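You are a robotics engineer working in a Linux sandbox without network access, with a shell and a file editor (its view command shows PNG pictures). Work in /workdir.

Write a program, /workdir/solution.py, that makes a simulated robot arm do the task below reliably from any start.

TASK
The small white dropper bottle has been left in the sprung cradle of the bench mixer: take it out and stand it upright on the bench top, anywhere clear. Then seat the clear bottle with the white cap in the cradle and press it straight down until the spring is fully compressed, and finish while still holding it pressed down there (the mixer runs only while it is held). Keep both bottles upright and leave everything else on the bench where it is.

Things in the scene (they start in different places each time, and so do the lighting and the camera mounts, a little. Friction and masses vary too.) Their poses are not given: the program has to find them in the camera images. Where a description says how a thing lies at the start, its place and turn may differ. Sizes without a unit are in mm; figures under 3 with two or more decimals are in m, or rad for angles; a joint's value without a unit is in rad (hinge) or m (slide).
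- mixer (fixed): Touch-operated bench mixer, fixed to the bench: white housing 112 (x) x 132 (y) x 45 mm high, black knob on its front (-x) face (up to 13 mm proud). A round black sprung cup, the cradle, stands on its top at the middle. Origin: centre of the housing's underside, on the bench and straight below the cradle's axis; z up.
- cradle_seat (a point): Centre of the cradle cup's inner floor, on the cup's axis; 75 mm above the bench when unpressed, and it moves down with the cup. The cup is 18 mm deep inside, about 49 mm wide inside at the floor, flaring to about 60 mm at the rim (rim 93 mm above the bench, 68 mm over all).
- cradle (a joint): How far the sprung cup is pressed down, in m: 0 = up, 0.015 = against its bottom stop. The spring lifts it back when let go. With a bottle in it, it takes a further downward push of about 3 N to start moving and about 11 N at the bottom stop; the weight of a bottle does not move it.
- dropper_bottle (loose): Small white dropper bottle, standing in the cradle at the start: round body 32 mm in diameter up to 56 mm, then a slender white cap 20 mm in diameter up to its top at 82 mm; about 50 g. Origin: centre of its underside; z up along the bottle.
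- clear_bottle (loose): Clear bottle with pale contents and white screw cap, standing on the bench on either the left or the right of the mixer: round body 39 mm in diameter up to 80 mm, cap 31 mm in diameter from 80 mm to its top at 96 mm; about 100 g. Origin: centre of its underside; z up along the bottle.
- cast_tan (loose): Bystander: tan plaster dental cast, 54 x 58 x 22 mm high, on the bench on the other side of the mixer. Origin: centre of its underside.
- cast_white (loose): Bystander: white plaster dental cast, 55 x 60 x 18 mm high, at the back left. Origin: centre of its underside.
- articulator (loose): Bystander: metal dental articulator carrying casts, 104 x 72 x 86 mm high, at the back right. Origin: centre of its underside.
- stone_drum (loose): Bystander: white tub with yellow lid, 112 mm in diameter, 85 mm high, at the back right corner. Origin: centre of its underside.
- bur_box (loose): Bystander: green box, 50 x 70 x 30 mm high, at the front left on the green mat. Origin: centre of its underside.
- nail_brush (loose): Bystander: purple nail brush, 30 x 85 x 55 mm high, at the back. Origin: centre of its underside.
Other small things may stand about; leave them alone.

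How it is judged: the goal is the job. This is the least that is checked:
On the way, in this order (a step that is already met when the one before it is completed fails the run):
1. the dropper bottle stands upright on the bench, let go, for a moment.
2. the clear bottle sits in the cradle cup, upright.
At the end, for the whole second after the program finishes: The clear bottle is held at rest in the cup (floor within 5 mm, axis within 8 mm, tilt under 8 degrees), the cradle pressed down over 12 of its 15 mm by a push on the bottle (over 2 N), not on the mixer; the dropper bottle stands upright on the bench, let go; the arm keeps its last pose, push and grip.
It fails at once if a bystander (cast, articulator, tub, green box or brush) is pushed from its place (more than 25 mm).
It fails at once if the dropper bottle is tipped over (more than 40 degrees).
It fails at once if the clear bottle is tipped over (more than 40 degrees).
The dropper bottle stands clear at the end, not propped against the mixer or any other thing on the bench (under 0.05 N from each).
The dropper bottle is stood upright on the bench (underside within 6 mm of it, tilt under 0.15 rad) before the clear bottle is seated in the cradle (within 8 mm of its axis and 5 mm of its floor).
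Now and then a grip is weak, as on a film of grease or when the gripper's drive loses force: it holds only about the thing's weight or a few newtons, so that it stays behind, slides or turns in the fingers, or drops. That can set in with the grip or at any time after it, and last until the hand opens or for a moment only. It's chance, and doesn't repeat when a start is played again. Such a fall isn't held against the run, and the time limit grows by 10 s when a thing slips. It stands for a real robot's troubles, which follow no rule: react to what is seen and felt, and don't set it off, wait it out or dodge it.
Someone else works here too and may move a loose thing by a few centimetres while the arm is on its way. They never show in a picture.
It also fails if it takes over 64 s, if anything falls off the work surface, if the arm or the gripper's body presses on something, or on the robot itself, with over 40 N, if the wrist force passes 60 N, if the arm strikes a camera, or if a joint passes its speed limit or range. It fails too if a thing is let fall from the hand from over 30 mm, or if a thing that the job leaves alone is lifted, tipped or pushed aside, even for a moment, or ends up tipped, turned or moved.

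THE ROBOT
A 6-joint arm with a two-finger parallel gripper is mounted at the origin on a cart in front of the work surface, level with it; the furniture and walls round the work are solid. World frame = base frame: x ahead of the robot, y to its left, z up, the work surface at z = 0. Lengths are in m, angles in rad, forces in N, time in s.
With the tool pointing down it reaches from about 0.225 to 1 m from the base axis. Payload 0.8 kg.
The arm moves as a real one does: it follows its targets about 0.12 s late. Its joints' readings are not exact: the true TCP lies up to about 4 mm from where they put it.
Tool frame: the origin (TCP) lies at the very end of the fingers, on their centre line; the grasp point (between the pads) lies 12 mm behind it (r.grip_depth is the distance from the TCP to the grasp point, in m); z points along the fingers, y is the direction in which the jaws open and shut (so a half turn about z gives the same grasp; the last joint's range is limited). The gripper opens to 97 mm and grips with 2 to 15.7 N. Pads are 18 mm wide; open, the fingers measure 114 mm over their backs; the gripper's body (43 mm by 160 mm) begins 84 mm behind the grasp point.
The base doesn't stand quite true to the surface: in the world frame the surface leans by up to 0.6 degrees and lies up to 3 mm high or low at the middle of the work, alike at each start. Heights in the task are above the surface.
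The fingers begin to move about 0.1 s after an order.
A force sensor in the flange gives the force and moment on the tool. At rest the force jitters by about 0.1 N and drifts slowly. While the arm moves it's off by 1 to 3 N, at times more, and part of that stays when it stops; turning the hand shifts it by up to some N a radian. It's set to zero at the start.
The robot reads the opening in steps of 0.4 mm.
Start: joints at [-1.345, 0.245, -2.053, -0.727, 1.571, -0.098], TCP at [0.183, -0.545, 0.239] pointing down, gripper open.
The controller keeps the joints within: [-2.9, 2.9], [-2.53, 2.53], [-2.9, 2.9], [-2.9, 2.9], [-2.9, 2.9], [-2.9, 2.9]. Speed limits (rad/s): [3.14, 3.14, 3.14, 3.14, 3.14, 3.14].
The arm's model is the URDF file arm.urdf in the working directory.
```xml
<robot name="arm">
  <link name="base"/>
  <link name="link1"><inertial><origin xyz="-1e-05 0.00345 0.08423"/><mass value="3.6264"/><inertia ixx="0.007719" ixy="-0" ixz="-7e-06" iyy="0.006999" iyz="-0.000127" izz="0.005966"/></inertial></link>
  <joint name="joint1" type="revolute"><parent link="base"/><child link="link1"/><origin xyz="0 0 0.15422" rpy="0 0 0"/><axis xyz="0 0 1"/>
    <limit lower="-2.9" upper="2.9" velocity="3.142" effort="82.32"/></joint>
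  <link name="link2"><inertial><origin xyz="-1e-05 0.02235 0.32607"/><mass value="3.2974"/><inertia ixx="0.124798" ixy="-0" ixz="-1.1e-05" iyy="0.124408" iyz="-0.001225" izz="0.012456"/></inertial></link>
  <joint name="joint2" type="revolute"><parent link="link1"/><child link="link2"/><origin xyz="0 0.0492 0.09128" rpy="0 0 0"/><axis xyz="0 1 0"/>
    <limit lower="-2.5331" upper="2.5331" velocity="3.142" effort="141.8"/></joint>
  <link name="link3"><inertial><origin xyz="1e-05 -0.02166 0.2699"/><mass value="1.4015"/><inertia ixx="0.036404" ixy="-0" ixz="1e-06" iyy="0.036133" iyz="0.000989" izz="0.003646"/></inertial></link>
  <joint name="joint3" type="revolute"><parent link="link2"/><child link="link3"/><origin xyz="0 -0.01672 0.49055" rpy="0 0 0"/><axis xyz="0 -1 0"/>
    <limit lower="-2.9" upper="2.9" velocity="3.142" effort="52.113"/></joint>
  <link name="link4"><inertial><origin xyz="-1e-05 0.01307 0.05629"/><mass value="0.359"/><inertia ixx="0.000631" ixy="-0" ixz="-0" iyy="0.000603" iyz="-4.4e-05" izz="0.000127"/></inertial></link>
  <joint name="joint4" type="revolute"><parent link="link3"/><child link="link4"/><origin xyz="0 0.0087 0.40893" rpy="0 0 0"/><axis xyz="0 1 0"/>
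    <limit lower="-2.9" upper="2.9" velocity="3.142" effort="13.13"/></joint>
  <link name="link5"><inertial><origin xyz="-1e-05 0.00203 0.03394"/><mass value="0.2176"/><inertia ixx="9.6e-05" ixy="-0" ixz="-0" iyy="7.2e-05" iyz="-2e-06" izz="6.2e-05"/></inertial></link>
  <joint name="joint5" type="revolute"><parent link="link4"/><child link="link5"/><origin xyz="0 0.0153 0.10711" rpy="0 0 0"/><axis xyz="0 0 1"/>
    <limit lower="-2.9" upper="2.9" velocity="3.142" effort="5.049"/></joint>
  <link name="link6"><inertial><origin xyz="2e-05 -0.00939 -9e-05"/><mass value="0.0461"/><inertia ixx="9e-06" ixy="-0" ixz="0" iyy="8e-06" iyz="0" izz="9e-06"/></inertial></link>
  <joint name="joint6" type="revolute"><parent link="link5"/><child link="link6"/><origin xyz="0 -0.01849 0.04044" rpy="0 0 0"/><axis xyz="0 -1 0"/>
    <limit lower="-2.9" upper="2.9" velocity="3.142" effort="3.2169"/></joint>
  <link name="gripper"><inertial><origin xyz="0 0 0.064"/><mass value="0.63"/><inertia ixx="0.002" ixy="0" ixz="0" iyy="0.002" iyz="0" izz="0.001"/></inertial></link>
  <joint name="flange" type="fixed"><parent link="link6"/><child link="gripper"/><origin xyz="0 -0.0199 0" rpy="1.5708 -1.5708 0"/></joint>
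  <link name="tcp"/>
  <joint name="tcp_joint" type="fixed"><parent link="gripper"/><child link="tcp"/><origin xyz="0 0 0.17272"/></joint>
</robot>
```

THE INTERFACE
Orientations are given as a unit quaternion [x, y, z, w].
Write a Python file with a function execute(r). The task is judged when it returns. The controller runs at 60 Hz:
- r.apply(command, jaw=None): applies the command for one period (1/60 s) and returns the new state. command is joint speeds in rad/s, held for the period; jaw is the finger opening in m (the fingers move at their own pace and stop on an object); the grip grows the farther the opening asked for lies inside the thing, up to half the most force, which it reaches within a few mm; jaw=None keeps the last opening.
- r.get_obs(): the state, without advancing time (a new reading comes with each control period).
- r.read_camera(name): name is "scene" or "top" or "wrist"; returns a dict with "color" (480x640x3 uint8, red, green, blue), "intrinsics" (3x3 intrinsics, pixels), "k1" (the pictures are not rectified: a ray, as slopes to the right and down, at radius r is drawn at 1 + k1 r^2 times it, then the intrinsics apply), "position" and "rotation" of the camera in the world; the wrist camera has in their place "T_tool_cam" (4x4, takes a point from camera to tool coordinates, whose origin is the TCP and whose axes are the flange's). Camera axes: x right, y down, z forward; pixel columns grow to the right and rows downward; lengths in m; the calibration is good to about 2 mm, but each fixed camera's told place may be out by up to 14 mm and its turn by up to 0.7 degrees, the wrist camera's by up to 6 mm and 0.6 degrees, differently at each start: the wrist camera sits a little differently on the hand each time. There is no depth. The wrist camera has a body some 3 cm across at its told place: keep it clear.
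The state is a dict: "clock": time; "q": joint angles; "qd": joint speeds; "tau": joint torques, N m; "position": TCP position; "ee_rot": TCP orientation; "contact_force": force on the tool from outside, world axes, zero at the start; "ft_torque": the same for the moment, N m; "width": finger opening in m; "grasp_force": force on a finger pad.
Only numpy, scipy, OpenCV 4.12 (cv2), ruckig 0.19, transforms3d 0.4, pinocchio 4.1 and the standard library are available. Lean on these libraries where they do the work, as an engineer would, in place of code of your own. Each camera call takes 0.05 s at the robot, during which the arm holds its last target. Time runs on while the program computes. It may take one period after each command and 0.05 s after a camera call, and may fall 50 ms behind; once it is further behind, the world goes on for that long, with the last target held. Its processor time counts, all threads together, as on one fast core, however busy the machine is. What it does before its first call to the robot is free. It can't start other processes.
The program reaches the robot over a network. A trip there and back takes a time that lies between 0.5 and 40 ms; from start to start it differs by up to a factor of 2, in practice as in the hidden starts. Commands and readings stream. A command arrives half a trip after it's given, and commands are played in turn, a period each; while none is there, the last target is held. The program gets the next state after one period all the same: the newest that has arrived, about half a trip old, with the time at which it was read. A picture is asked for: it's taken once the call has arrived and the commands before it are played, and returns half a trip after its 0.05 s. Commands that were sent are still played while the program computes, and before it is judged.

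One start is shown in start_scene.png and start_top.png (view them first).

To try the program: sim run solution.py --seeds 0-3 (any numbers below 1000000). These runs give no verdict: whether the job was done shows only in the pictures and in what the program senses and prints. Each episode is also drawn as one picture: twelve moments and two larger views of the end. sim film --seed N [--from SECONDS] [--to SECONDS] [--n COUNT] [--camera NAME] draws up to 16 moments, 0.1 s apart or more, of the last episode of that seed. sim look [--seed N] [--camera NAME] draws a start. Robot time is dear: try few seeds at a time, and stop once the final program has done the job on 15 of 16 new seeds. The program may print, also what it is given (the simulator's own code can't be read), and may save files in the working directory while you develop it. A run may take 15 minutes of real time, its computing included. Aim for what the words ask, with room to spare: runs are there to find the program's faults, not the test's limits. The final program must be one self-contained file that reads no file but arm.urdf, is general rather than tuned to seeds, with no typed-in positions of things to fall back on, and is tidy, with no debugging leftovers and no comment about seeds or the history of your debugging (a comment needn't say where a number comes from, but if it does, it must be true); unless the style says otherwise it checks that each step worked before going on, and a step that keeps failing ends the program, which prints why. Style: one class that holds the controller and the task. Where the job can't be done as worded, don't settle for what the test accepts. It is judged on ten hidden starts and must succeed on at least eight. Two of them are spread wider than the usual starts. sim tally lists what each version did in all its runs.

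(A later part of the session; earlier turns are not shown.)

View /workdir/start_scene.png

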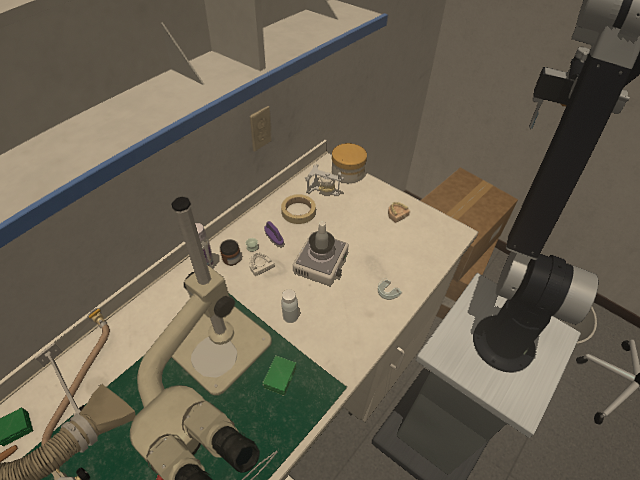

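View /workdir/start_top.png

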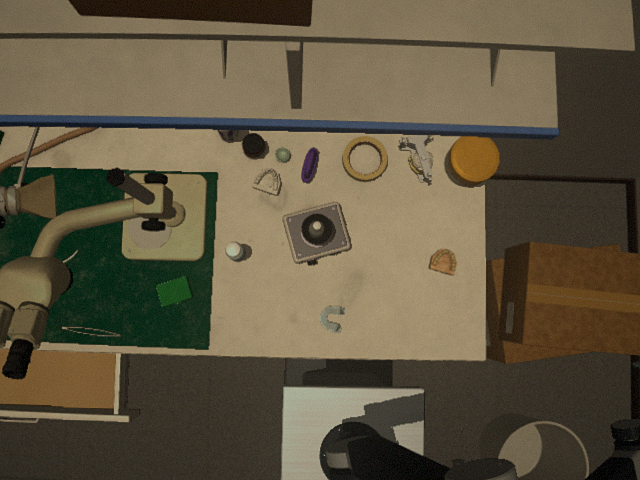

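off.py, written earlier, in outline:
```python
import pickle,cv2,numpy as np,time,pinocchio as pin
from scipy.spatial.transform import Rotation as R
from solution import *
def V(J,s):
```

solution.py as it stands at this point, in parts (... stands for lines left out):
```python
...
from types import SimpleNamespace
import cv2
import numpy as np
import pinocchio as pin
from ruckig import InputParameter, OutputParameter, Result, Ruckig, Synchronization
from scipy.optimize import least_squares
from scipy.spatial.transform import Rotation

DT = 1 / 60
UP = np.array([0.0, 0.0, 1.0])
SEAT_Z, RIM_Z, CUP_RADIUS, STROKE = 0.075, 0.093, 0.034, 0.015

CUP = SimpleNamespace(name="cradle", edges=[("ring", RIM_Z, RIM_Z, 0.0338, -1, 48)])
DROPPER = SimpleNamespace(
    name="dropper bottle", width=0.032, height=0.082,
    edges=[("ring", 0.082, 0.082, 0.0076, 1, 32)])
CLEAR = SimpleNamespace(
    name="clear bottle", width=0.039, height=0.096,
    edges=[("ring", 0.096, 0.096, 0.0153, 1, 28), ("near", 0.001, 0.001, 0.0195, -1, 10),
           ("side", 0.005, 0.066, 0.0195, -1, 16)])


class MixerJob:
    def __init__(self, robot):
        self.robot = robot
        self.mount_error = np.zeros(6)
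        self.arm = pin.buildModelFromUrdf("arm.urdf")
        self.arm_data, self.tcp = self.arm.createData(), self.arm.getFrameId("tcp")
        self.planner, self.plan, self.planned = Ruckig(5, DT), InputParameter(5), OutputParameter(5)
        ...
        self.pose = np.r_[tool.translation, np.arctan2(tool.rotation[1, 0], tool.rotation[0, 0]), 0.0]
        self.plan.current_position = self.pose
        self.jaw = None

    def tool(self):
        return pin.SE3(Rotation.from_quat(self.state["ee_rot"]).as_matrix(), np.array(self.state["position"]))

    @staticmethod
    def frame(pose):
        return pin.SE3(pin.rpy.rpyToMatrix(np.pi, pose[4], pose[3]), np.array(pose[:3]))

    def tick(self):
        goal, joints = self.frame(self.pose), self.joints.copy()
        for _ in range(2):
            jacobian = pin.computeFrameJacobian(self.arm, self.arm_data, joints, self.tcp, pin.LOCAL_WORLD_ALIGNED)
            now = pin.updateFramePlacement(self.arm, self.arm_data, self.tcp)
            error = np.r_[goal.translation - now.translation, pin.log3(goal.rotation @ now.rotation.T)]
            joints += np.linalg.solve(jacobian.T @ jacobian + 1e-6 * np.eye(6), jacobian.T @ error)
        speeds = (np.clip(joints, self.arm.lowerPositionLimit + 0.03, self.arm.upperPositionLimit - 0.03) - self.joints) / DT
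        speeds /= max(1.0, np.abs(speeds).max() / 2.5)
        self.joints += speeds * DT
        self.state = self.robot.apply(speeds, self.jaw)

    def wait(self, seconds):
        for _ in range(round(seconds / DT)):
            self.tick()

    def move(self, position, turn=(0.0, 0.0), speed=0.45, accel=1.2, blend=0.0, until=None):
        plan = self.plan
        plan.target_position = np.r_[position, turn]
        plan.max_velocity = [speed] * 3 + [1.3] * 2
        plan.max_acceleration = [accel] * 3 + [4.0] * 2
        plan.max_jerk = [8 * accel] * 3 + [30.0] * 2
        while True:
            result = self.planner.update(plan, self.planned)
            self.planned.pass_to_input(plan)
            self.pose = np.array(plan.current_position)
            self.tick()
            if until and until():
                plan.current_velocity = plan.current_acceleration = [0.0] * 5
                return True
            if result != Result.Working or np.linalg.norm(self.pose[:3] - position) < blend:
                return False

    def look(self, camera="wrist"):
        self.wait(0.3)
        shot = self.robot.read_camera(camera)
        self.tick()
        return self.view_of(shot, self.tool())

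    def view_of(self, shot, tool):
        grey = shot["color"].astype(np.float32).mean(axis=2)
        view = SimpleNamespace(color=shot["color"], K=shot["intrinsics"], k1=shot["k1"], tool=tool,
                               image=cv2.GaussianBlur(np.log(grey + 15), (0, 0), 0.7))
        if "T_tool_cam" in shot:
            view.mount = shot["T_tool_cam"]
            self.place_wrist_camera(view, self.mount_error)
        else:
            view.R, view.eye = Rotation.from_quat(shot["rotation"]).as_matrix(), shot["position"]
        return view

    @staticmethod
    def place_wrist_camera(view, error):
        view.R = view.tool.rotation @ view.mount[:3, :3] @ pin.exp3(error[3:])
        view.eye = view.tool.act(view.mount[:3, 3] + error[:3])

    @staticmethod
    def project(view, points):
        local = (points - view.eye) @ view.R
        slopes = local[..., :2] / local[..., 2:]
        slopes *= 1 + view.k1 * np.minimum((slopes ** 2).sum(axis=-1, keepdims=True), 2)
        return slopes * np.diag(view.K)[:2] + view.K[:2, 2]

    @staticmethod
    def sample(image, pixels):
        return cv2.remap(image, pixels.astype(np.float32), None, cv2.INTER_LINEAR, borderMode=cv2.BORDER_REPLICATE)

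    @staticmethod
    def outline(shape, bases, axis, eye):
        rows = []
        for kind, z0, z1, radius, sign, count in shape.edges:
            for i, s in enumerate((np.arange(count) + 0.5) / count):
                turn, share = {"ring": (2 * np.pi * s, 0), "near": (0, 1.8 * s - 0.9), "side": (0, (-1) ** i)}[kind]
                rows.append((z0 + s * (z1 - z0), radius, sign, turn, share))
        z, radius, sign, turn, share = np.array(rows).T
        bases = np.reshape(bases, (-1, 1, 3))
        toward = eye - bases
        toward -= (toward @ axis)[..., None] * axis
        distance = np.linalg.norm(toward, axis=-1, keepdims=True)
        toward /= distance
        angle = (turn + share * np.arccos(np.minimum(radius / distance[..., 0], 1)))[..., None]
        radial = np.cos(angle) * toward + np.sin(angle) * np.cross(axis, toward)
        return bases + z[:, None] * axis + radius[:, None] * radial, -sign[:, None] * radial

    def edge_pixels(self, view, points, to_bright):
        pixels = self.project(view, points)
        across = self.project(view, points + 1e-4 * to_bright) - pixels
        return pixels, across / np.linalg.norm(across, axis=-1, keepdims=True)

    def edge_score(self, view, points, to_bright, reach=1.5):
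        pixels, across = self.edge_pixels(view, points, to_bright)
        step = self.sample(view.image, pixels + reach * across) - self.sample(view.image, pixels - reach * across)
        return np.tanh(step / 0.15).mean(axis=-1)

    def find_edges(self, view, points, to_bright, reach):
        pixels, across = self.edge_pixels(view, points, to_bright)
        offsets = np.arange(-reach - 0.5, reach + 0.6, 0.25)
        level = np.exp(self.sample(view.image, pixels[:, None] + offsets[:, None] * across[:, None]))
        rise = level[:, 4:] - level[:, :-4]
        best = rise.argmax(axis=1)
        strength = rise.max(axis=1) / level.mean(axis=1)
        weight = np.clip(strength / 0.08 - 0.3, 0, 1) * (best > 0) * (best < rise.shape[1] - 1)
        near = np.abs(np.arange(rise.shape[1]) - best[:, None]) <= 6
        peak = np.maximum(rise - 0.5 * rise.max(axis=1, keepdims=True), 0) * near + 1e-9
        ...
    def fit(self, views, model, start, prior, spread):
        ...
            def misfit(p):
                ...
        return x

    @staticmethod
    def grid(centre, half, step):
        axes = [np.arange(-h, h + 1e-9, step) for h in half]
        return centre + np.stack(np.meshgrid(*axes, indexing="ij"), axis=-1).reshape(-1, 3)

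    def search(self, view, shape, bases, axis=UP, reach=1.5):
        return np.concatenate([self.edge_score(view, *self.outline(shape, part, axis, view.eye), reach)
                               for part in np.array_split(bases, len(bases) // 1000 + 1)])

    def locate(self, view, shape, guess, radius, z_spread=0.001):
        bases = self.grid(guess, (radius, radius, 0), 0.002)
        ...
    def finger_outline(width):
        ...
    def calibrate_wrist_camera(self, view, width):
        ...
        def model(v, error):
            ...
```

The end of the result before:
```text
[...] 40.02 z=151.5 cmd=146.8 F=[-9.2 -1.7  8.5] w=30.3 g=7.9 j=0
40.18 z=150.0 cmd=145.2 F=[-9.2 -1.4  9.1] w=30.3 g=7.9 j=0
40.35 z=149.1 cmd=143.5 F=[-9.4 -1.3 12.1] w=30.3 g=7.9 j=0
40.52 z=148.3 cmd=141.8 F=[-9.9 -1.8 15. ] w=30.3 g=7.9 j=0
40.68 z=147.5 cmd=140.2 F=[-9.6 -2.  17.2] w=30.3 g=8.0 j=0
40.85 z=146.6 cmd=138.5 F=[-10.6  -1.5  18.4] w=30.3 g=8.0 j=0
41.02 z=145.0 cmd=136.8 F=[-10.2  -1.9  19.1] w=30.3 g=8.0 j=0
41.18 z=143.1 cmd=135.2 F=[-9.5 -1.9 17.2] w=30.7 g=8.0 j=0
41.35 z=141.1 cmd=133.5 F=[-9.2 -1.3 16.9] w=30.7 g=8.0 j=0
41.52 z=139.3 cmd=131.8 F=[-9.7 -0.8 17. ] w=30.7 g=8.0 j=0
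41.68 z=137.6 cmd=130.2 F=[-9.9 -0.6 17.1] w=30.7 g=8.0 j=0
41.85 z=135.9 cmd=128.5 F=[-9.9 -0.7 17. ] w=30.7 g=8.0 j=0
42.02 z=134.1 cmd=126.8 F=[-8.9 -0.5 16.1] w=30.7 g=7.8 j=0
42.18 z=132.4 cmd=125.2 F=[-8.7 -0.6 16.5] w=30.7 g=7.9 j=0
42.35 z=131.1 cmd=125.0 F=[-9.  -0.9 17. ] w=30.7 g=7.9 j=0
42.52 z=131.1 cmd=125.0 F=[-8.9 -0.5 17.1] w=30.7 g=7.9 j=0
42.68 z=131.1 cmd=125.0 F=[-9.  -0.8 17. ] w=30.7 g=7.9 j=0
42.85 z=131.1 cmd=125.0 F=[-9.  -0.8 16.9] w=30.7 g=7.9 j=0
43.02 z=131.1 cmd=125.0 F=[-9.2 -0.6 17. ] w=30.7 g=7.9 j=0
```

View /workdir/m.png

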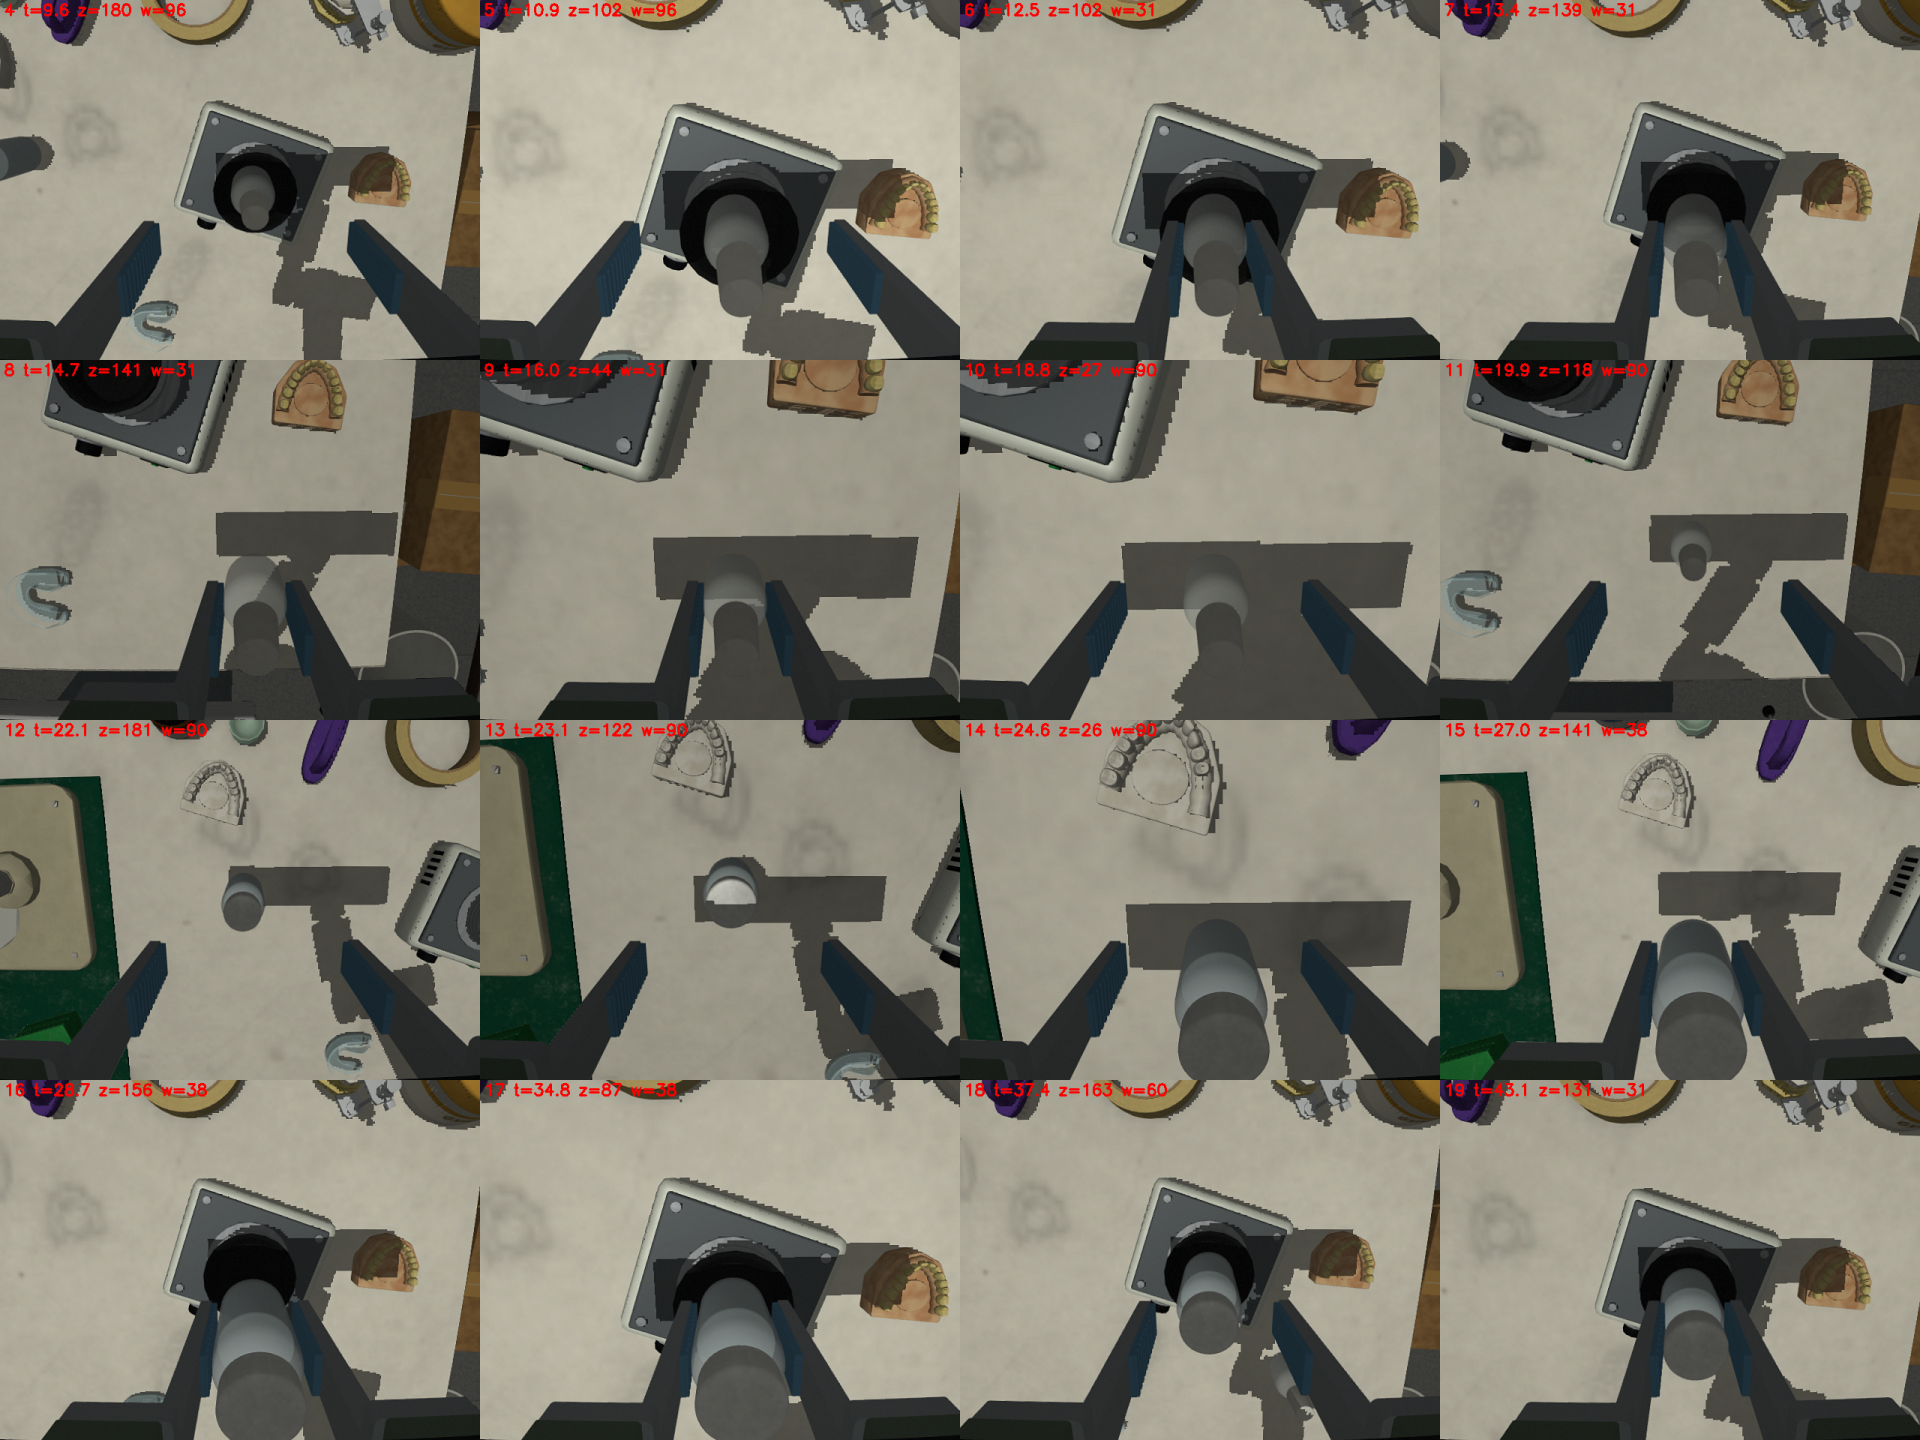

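```bash
cd /workdir; python - <<'E'
import pickle,cv2,numpy as np
S,L=pickle.load(open('d/r_351638.pkl','rb'))
def z(i,u,v,h=120,g=2.6):
    im=S[i][1]['color'][...,::-1];im=cv2.getRectSubPix(np.ascontiguousarray(im),(2*h,2*h),(u-.5,v-.5))
    return cv2.convertScaleAbs(cv2.resize(im,(480,480),interpolation=cv2.INTER_CUBIC),alpha=g)
r=[[z(4,340,260,60),z(5,340,340),z(8,340,340),z(10,340,340)],[z(12,325,240,60),z(13,335,230,60),z(15,340,360),z(14,340,360)],[z(18,335,290),z(19,340,310),z(17,340,340),z(11,335,260,60)]]
cv2.imwrite('m.png',np.vstack([np.hstack(x) for x in r]))
E
```

View /workdir/m.png

View /workdir/pics/film_4_0.png

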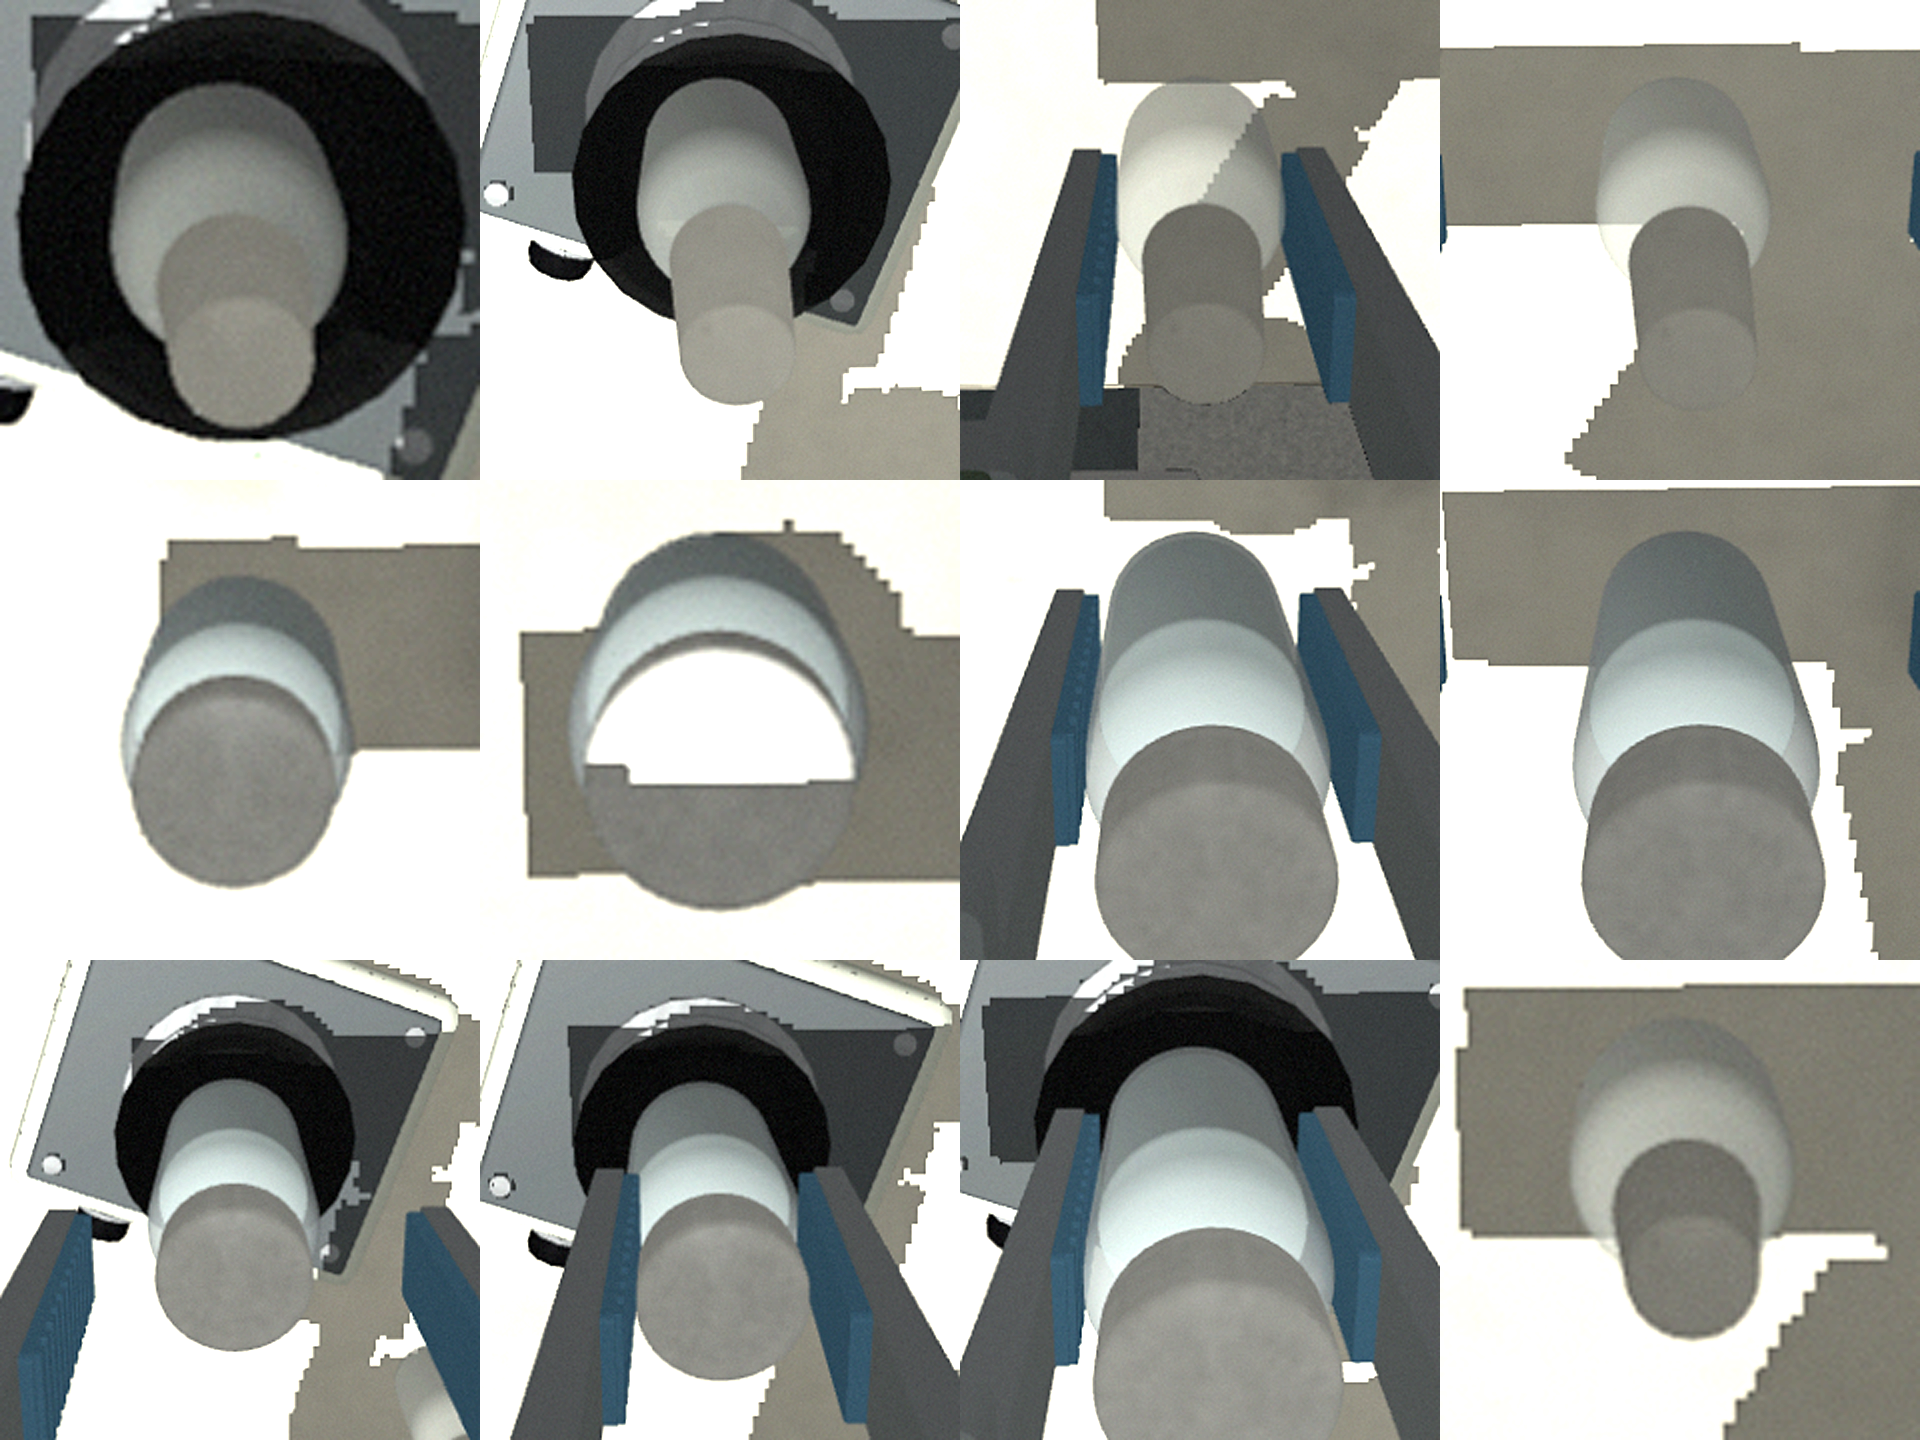

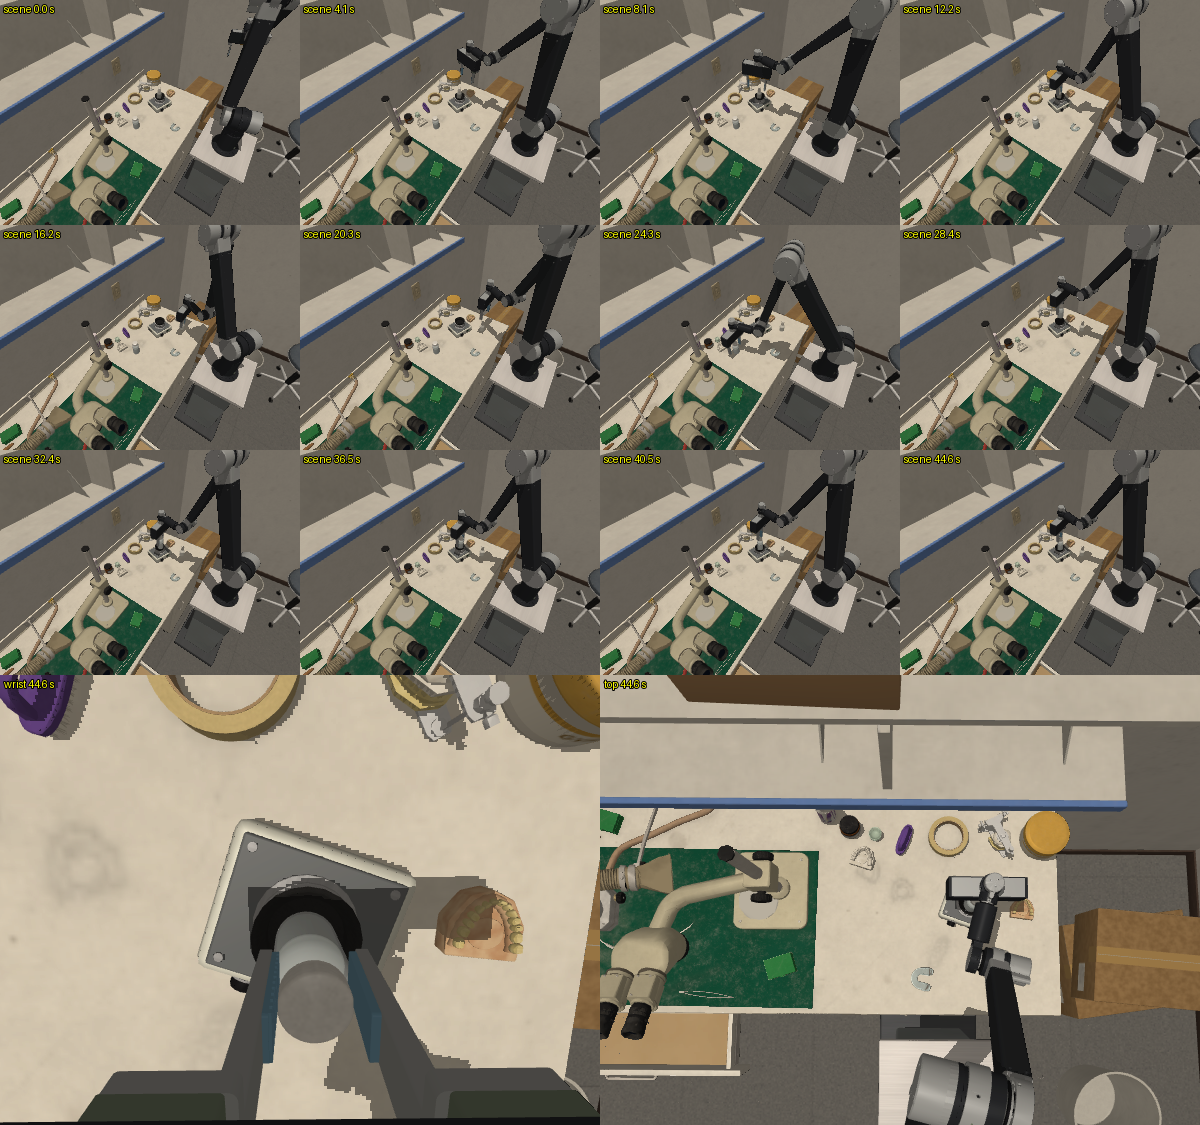

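```bash
cd /workdir; python - <<'E'
s=open('solution.py').read()
a=s.index('CUP = Simple');b=s.index('class MixerJob')
s=s[:a]+'''CUP = SimpleNamespace(name="cradle", edges=[("ring", (93, 33.0), (93, 33.0), -1, 48)])
DROPPER = SimpleNamespace(
    name="dropper bottle", width=0.032, height=0.082,
    edges=[("far", (82, 8), (82, 8), 0, 12), ("near", (82, 7.6), (82, 7.6), 1, 6),
           ("side", (62, 9.7), (80, 8.2), 0, 8), ("near", (57, 10), (57, 10), -1, 12),
           ("side", (8, 16), (44, 16), 0, 14), ("near", (1.5, 16), (1.5, 16), 0, 10)])
CLEAR = SimpleNamespace(
    name="clear bottle", width=0.039, height=0.096,
    edges=[("far", (95, 15.3), (95, 15.3), 0, 14), ("near", (96, 14.5), (96, 14.5), 1, 8),
           ("near", (80, 15.5), (80, 15.5), -1, 14), ("near", (50, 18), (50, 18), 1, 10),
           ("side", (5, 19.5), (62, 19.5), 0, 14), ("near", (1.5, 19.5), (1.5, 19.5), 0, 10)])


'''+s[b:]
a=s.index('    def view_of');b=s.index('        if "T_tool_cam"')
s=s[:a]+'''    def view_of(self, shot, tool):
        view = SimpleNamespace(color=shot["color"], K=shot["intrinsics"], k1=shot["k1"], tool=tool)
        view.smooth = cv2.GaussianBlur(shot["color"].astype(np.float32) + 15, (0, 0), 0.7)
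        level = cv2.GaussianBlur(np.log(view.smooth), (0, 0), 0.8 if "T_tool_cam" in shot else 0.3)
        gx, gy = (cv2.Sobel(level, cv2.CV_32F, *order, scale=1 / 8) for order in ((1, 0), (0, 1)))
        mean = np.full((1, 3), 1 / 3, np.float32)
        xx, xy, yy, x, y = (cv2.transform(a, mean) for a in (gx * gx, gx * gy, gy * gy, gx, gy))
        power = xx + yy + (0.012 if "T_tool_cam" in shot else 0.04) ** 2
        view.edges = cv2.merge([x / np.sqrt(power), y / np.sqrt(power), (xx - yy) / power, 2 * xy / power])
'''+s[b:]
a=s.index('    @staticmethod\n    def outline');b=s.index('    def fit(')
s=s[:a]+'''    @staticmethod
    def outline(shape, bases, axis, eye):
        rows = []
        for kind, start, end, sign, count in shape.edges:
            for i, s in enumerate((np.arange(count) + 0.5) / count):
                t = 1.8 * s - 0.9
                turn, share = {"ring": (2 * np.pi * s, 0), "near": (0, t), "far": (np.pi * (1 + t), -t),
                               "side": (0, (-1) ** i)}[kind]
                rows.append((*((1 - s) * np.array(start) + s * np.array(end)) / 1000, sign, turn, share))
        z, radius, sign, turn, share = np.array(rows, np.float32).T
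        bases = bases[..., None, :]
        toward = eye - bases
        toward -= (toward @ axis)[..., None] * axis
        distance = np.linalg.norm(toward, axis=-1, keepdims=True)
        toward /= distance
        angle = (turn + share * np.arccos(np.minimum(radius / distance[..., 0], 0.7)))[..., None]
        cos, sin, aside = np.cos(angle), np.sin(angle), np.cross(axis, toward)
        points = bases + z[:, None] * axis + radius[:, None] * (cos * toward + sin * aside)
        along = np.where((np.abs(share) == 1)[:, None], -share[:, None] * axis, cos * aside - sin * toward)
        return points, along, sign

    def edge_pixels(self, view, points, along):
        pixels = self.project(view, points)
        tangent = self.project(view, points + 1e-4 * along) - pixels
        return pixels, tangent[..., ::-1] * [1, -1] / np.linalg.norm(tangent, axis=-1, keepdims=True)

    def edge_score(self, view, points, along, sign):
        pixels, inward = self.edge_pixels(view, points, along)
        edges = self.sample(view.edges, pixels.reshape(-1, len(sign), 2))
        u, v = inward[..., 0], inward[..., 1]
        signed = sign * (edges[..., 0] * u + edges[..., 1] * v)
        either = edges[..., 2] * (u * u - v * v) + edges[..., 3] * 2 * u * v
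        return np.where(sign == 0, either, signed * np.abs(signed)).mean(axis=-1)

    def find_edges(self, view, points, along, sign, reach):
        pixels, inward = self.edge_pixels(view, points, along)
        offsets = np.arange(-reach - 0.5, reach + 0.6, 0.25)
        level = self.sample(view.smooth, pixels[:, None] + offsets[:, None] * inward[:, None])
        step = level[:, 4:] - level[:, :-4]
        rise = np.where(sign[:, None] == 0, np.sqrt((step ** 2).mean(axis=2)), sign[:, None] * step.mean(axis=2))
        best, top = rise.argmax(axis=1), rise.max(axis=1)
        weight = np.clip(top / level.mean(axis=(1, 2)) / 0.05 - 0.3, 0, 1) * (best > 0) * (best < rise.shape[1] - 1)
        near = np.abs(np.arange(rise.shape[1]) - best[:, None]) <= 6
        peak = np.maximum(rise - 0.5 * top[:, None], 0) * near + 1e-9
        offset = peak @ offsets[2:-2] / peak.sum(axis=1)
        return pixels + offset[:, None] * inward, inward * weight[:, None]

'''+s[b:]
a=s.index('    def search')
s=s[:a]+'''    def search(self, view, shape, bases, axis=UP):
        return np.concatenate([self.edge_score(view, *self.outline(shape, part, axis, view.eye))
                               for part in np.array_split(bases, len(bases) // 300 + 1)])

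    def locate(self, view, shape, guess, radius, z_spread=0.001):
        bases = self.grid(guess, (radius, radius, 0), 0.0015)
        start = bases[self.search(view, shape, bases).argmax()]
        base = self.fit([view], lambda v, p: self.outline(shape, p, UP, v.eye),
                        start, np.r_[start[:2], guess[2]], np.array([1, 1, z_spread]))
        return base, self.search(view, shape, base[None])[0]

    @staticmethod
    def finger_outline(width):
        lines = [((7, 0, 0), (-7, 0, 0), 8), ((-8.5, 0, -3), (-8.5, 0, -46), 8),
                 ((9.5, 8.7, -46), (9.5, 7.3, -3), 10), ((9.5, 6.2, 0), (9.5, 3.5, 0), 6)]
        points = np.vstack([np.linspace(a, b, n) for a, b, n in lines]) / 1000 + [0, width / 2, 0]
        along = np.vstack([np.tile(np.subtract(b, a) / np.linalg.norm(np.subtract(b, a)), (n, 1)) for a, b, n in lines])
        return np.vstack([points, points * [1, -1, 1]]), np.vstack([along, along * [-1, 1, -1]])

    def calibrate_wrist_camera(self, view, width):
        points, along = self.finger_outline(width)
        points, along = points @ view.tool.rotation.T + view.tool.translation, along @ view.tool.rotation.T
        sign = -np.ones(len(points))
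        self.place_wrist_camera(view, np.zeros(6))
        shifts = self.grid(np.zeros(3), (0.009, 0.009, 0.009), 0.0012)
        scores = self.edge_score(view, points - (shifts @ view.tool.rotation.T)[:, None], along, sign)

        def model(v, error):
            self.place_wrist_camera(v, error)
            return points, along, sign
        self.mount_error = self.fit([view], model, np.r_[shifts[scores.argmax()], 0, 0, 0], np.zeros(6),
                                    np.array([0.005, 0.005, 0.005, 0.0015, 0.0015, 0.005]))
        return self.edge_score(view, *model(view, self.mount_error))[0]
'''
open('solution.py','w').write(s)
E
cat > prof.py <<'E'
from off import *
import copy
J=MixerJob(None)
A=pickle.load(open('d/r_351638.pkl','rb'))[0];B=pickle.load(open('d/p1_s0.pkl','rb'))[0];C=pickle.load(open('d/p1_s4.pkl','rb'))[0]
for S,I in((C,(3,10,11,12,6)),(A,(2,3,4,12,13,1))):
  for i in I:
    v=V(J,S[i]);t=time.time();sc=J.calibrate_wrist_camera(v,S[i][2]['width']);print(i,J.mount_error*1000,round(sc,2),round(time.time()-t,3))
  if S is C: vc={i:V(J,C[i]) for i in(3,6,10,12)}
va={i:V(J,A[i]) for i in range(1,20)};vb={i:V(J,B[i]) for i in(3,6,10,11,12)}
sets={'clear':(CLEAR,[([va[12],va[13],va[14],vb[3],vb[6],vb[11]],[.510,.180,0]),([va[18]],[.492,-.066,.075]),([vc[3],vc[12]],[.474,-.202,-.002])]),
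'drop':(DROPPER,[([va[1],va[2],va[3],va[4],va[5],vb[6],vb[3]],[.496,-.062,.075]),([va[10],va[11]],[.36,-.15,0]),([vc[6],vc[10]],[.525,.022,.073])]),
'cup':(CUP,[([va[1],va[2],va[3],va[4],va[5],vb[6],vb[3]],[.4916,-.066,0]),([vc[6],vc[10]],[.524,.023,0])])}
ims=[]
for name,(sh,groups) in sets.items():
    bs=[]
    for vs,g in groups:
        for v in vs:
            t=time.time();b,sc=J.locate(v,sh,np.array(g),.03,.003);print(name,b*1000,round(sc,2),round(time.time()-t,2))
        b=J.fit(vs,lambda v,p:J.outline(sh,p,UP,v.eye),g,np.array(g),np.array([1,1,1.]));print(' joint',b*1000);bs.append(b)
    # per-edge fit of (z, r)
    for k,e in enumerate(sh.edges):
        views=[];
        for (vs,g),b in zip(groups,bs):
            for v in vs: w=copy.copy(v);w.b=b;views.append(w)
        def model(v,p):
            d=p*1000
            return J.outline(SimpleNamespace(edges=[(e[0],np.add(e[1],d),np.add(e[2],d),e[3],30)]),v.b,UP,v.eye)
        import solution
        x=J.fit(views,model,[1e-3,1e-3],np.zeros(2),np.array([.02,.01]));print('  edge',e,x*1000)
    if name!='cup':
      for (vs,g),b in zip(groups,bs):
        for v in vs:ims.append(crop(J,v,J.outline(sh,b,UP,v.eye)[0],int(np.ptp(J.project(v,J.outline(sh,b,UP,v.eye)[0]),axis=0).max()*.65),384))
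while len(ims)%5:ims.append(ims[0]*0)
cv2.imwrite('m.png',np.vstack([np.hstack(ims[i:i+5]) for i in range(0,len(ims),5)]))
E
sed -i 's/np.array(rows, np.float32).T/np.array(rows).T/' solution.py; python prof.py
```

View /workdir/m.png

```text
3 [-0.76  0.33 -2.92  1.41  0.    7.55] 0.92 0.154
10 [-0.79  0.31 -2.96  1.63  0.04  7.48] 0.98 0.109
11 [-0.55  0.19 -2.91  0.35  0.73  8.06] 0.92 0.1
12 [-0.69  0.45 -2.96  0.99 -0.5   8.04] 0.68 0.108
6 [-0.77  0.32 -2.93  1.5   0.04  7.63] 0.99 0.1
2 [ 3.82 -1.78  3.38  0.77  2.87  7.76] 0.81 0.13
3 [ 3.8  -1.69  3.41  0.65  2.34  8.21] 0.96 0.098
4 [ 3.8  -1.74  3.39  0.76  2.6   8.16] 0.97 0.101
12 [ 3.9  -1.8   3.25  0.52  2.88  8.5 ] 0.88 0.102
13 [ 3.84 -1.67  3.23  0.78  2.23  8.77] 0.94 0.133
1 [ 3.8  -1.76  3.41  0.7   2.73  8.2 ] 0.96 0.13
clear [509.35 181.75 -14.55] 0.85 0.11
clear [510.28 181.25 -12.61] 0.73 0.11
clear [511.51 180.45  -7.18] 0.51 0.14
clear [510.99 184.02  -8.16] 0.89 0.11
clear [510.42 183.31  -8.34] 0.83 0.1
clear [509.68 181.56  -6.27] 0.27 0.11
 joint [510.68 180.68  -3.03]
clear [485.84 -64.21  67.81] 0.84 0.11
 joint [490.67 -65.56  75.71]
clear [ 475.87 -199.53   -2.02] 0.8 0.12
clear [ 475.5  -202.02   -9.13] 0.8 0.11
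 joint [ 476.08 -201.81   -6.18]
  edge ('far', (95, 15.3), (95, 15.3), 0, 14) [-1.76  0.25]
  edge ('near', (96, 14.5), (96, 14.5), 1, 8) [1.07 1.32]
  edge ('near', (80, 15.5), (80, 15.5), -1, 14) [2.52 0.33]
  edge ('near', (50, 18), (50, 18), 1, 10) [-0.19 -0.08]
  edge ('side', (5, 19.5), (62, 19.5), 0, 14) [-195.52    0.02]
  edge ('near', (1.5, 19.5), (1.5, 19.5), 0, 10) [-2.87 -0.64]
drop [496.17 -61.81  74.4 ] 0.31 0.1
drop [494.2  -62.78  80.68] 0.44 0.11
drop [496.34 -62.96  81.17] 0.31 0.11
drop [495.5  -62.69  69.13] 0.84 0.12
drop [495.43 -63.19  69.  ] 0.75 0.11
drop [495.4  -62.44  67.96] 0.85 0.1
drop [494.65 -60.97  71.11] 0.83 0.1
 joint [495.34 -62.63  68.31]
drop [ 359.15 -150.95   -6.  ] 0.56 0.11
drop [ 359.37 -150.39   -4.69] 0.79 0.11
 joint [ 358.65 -150.72   -6.94]
drop [525.99  22.25  69.27] 0.95 0.11
drop [525.27  22.83  71.98] 0.92 0.11
 joint [525.88  22.36  69.49]
  edge ('far', (82, 8), (82, 8), 0, 12) [ 0.62 -0.19]
  edge ('near', (82, 7.6), (82, 7.6), 1, 6) [0.65 0.24]
  edge ('side', (62, 9.7), (80, 8.2), 0, 8) [-9.99  0.01]
  edge ('near', (57, 10), (57, 10), -1, 12) [-0.35 -0.03]
  edge ('side', (8, 16), (44, 16), 0, 14) [-79.24   0.3 ]
  edge ('near', (1.5, 16), (1.5, 16), 0, 10) [7.73 1.26]
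cup [491.55 -65.01  -2.75] 0.98 0.1
cup [491.1  -65.82  -2.5 ] 0.99 0.09
cup [492.26 -65.21  -3.11] 0.98 0.1
cup [492.13 -65.19  -2.95] 0.98 0.08
cup [492.27 -65.74  -3.61] 0.86 0.08
cup [491.71 -64.59  -3.74] 0.98 0.09
cup [490.85 -63.63  -2.8 ] 0.95 0.08
 joint [491.65 -65.26  -4.6 ]
cup [524.81  23.77  -3.74] 0.99 0.08
cup [524.85  23.82  -4.01] 0.89 0.06
 joint [524.84  23.81  -4.02]
  edge ('ring', (93, 33.0), (93, 33.0), -1, 48) [-0.76  0.24]
```

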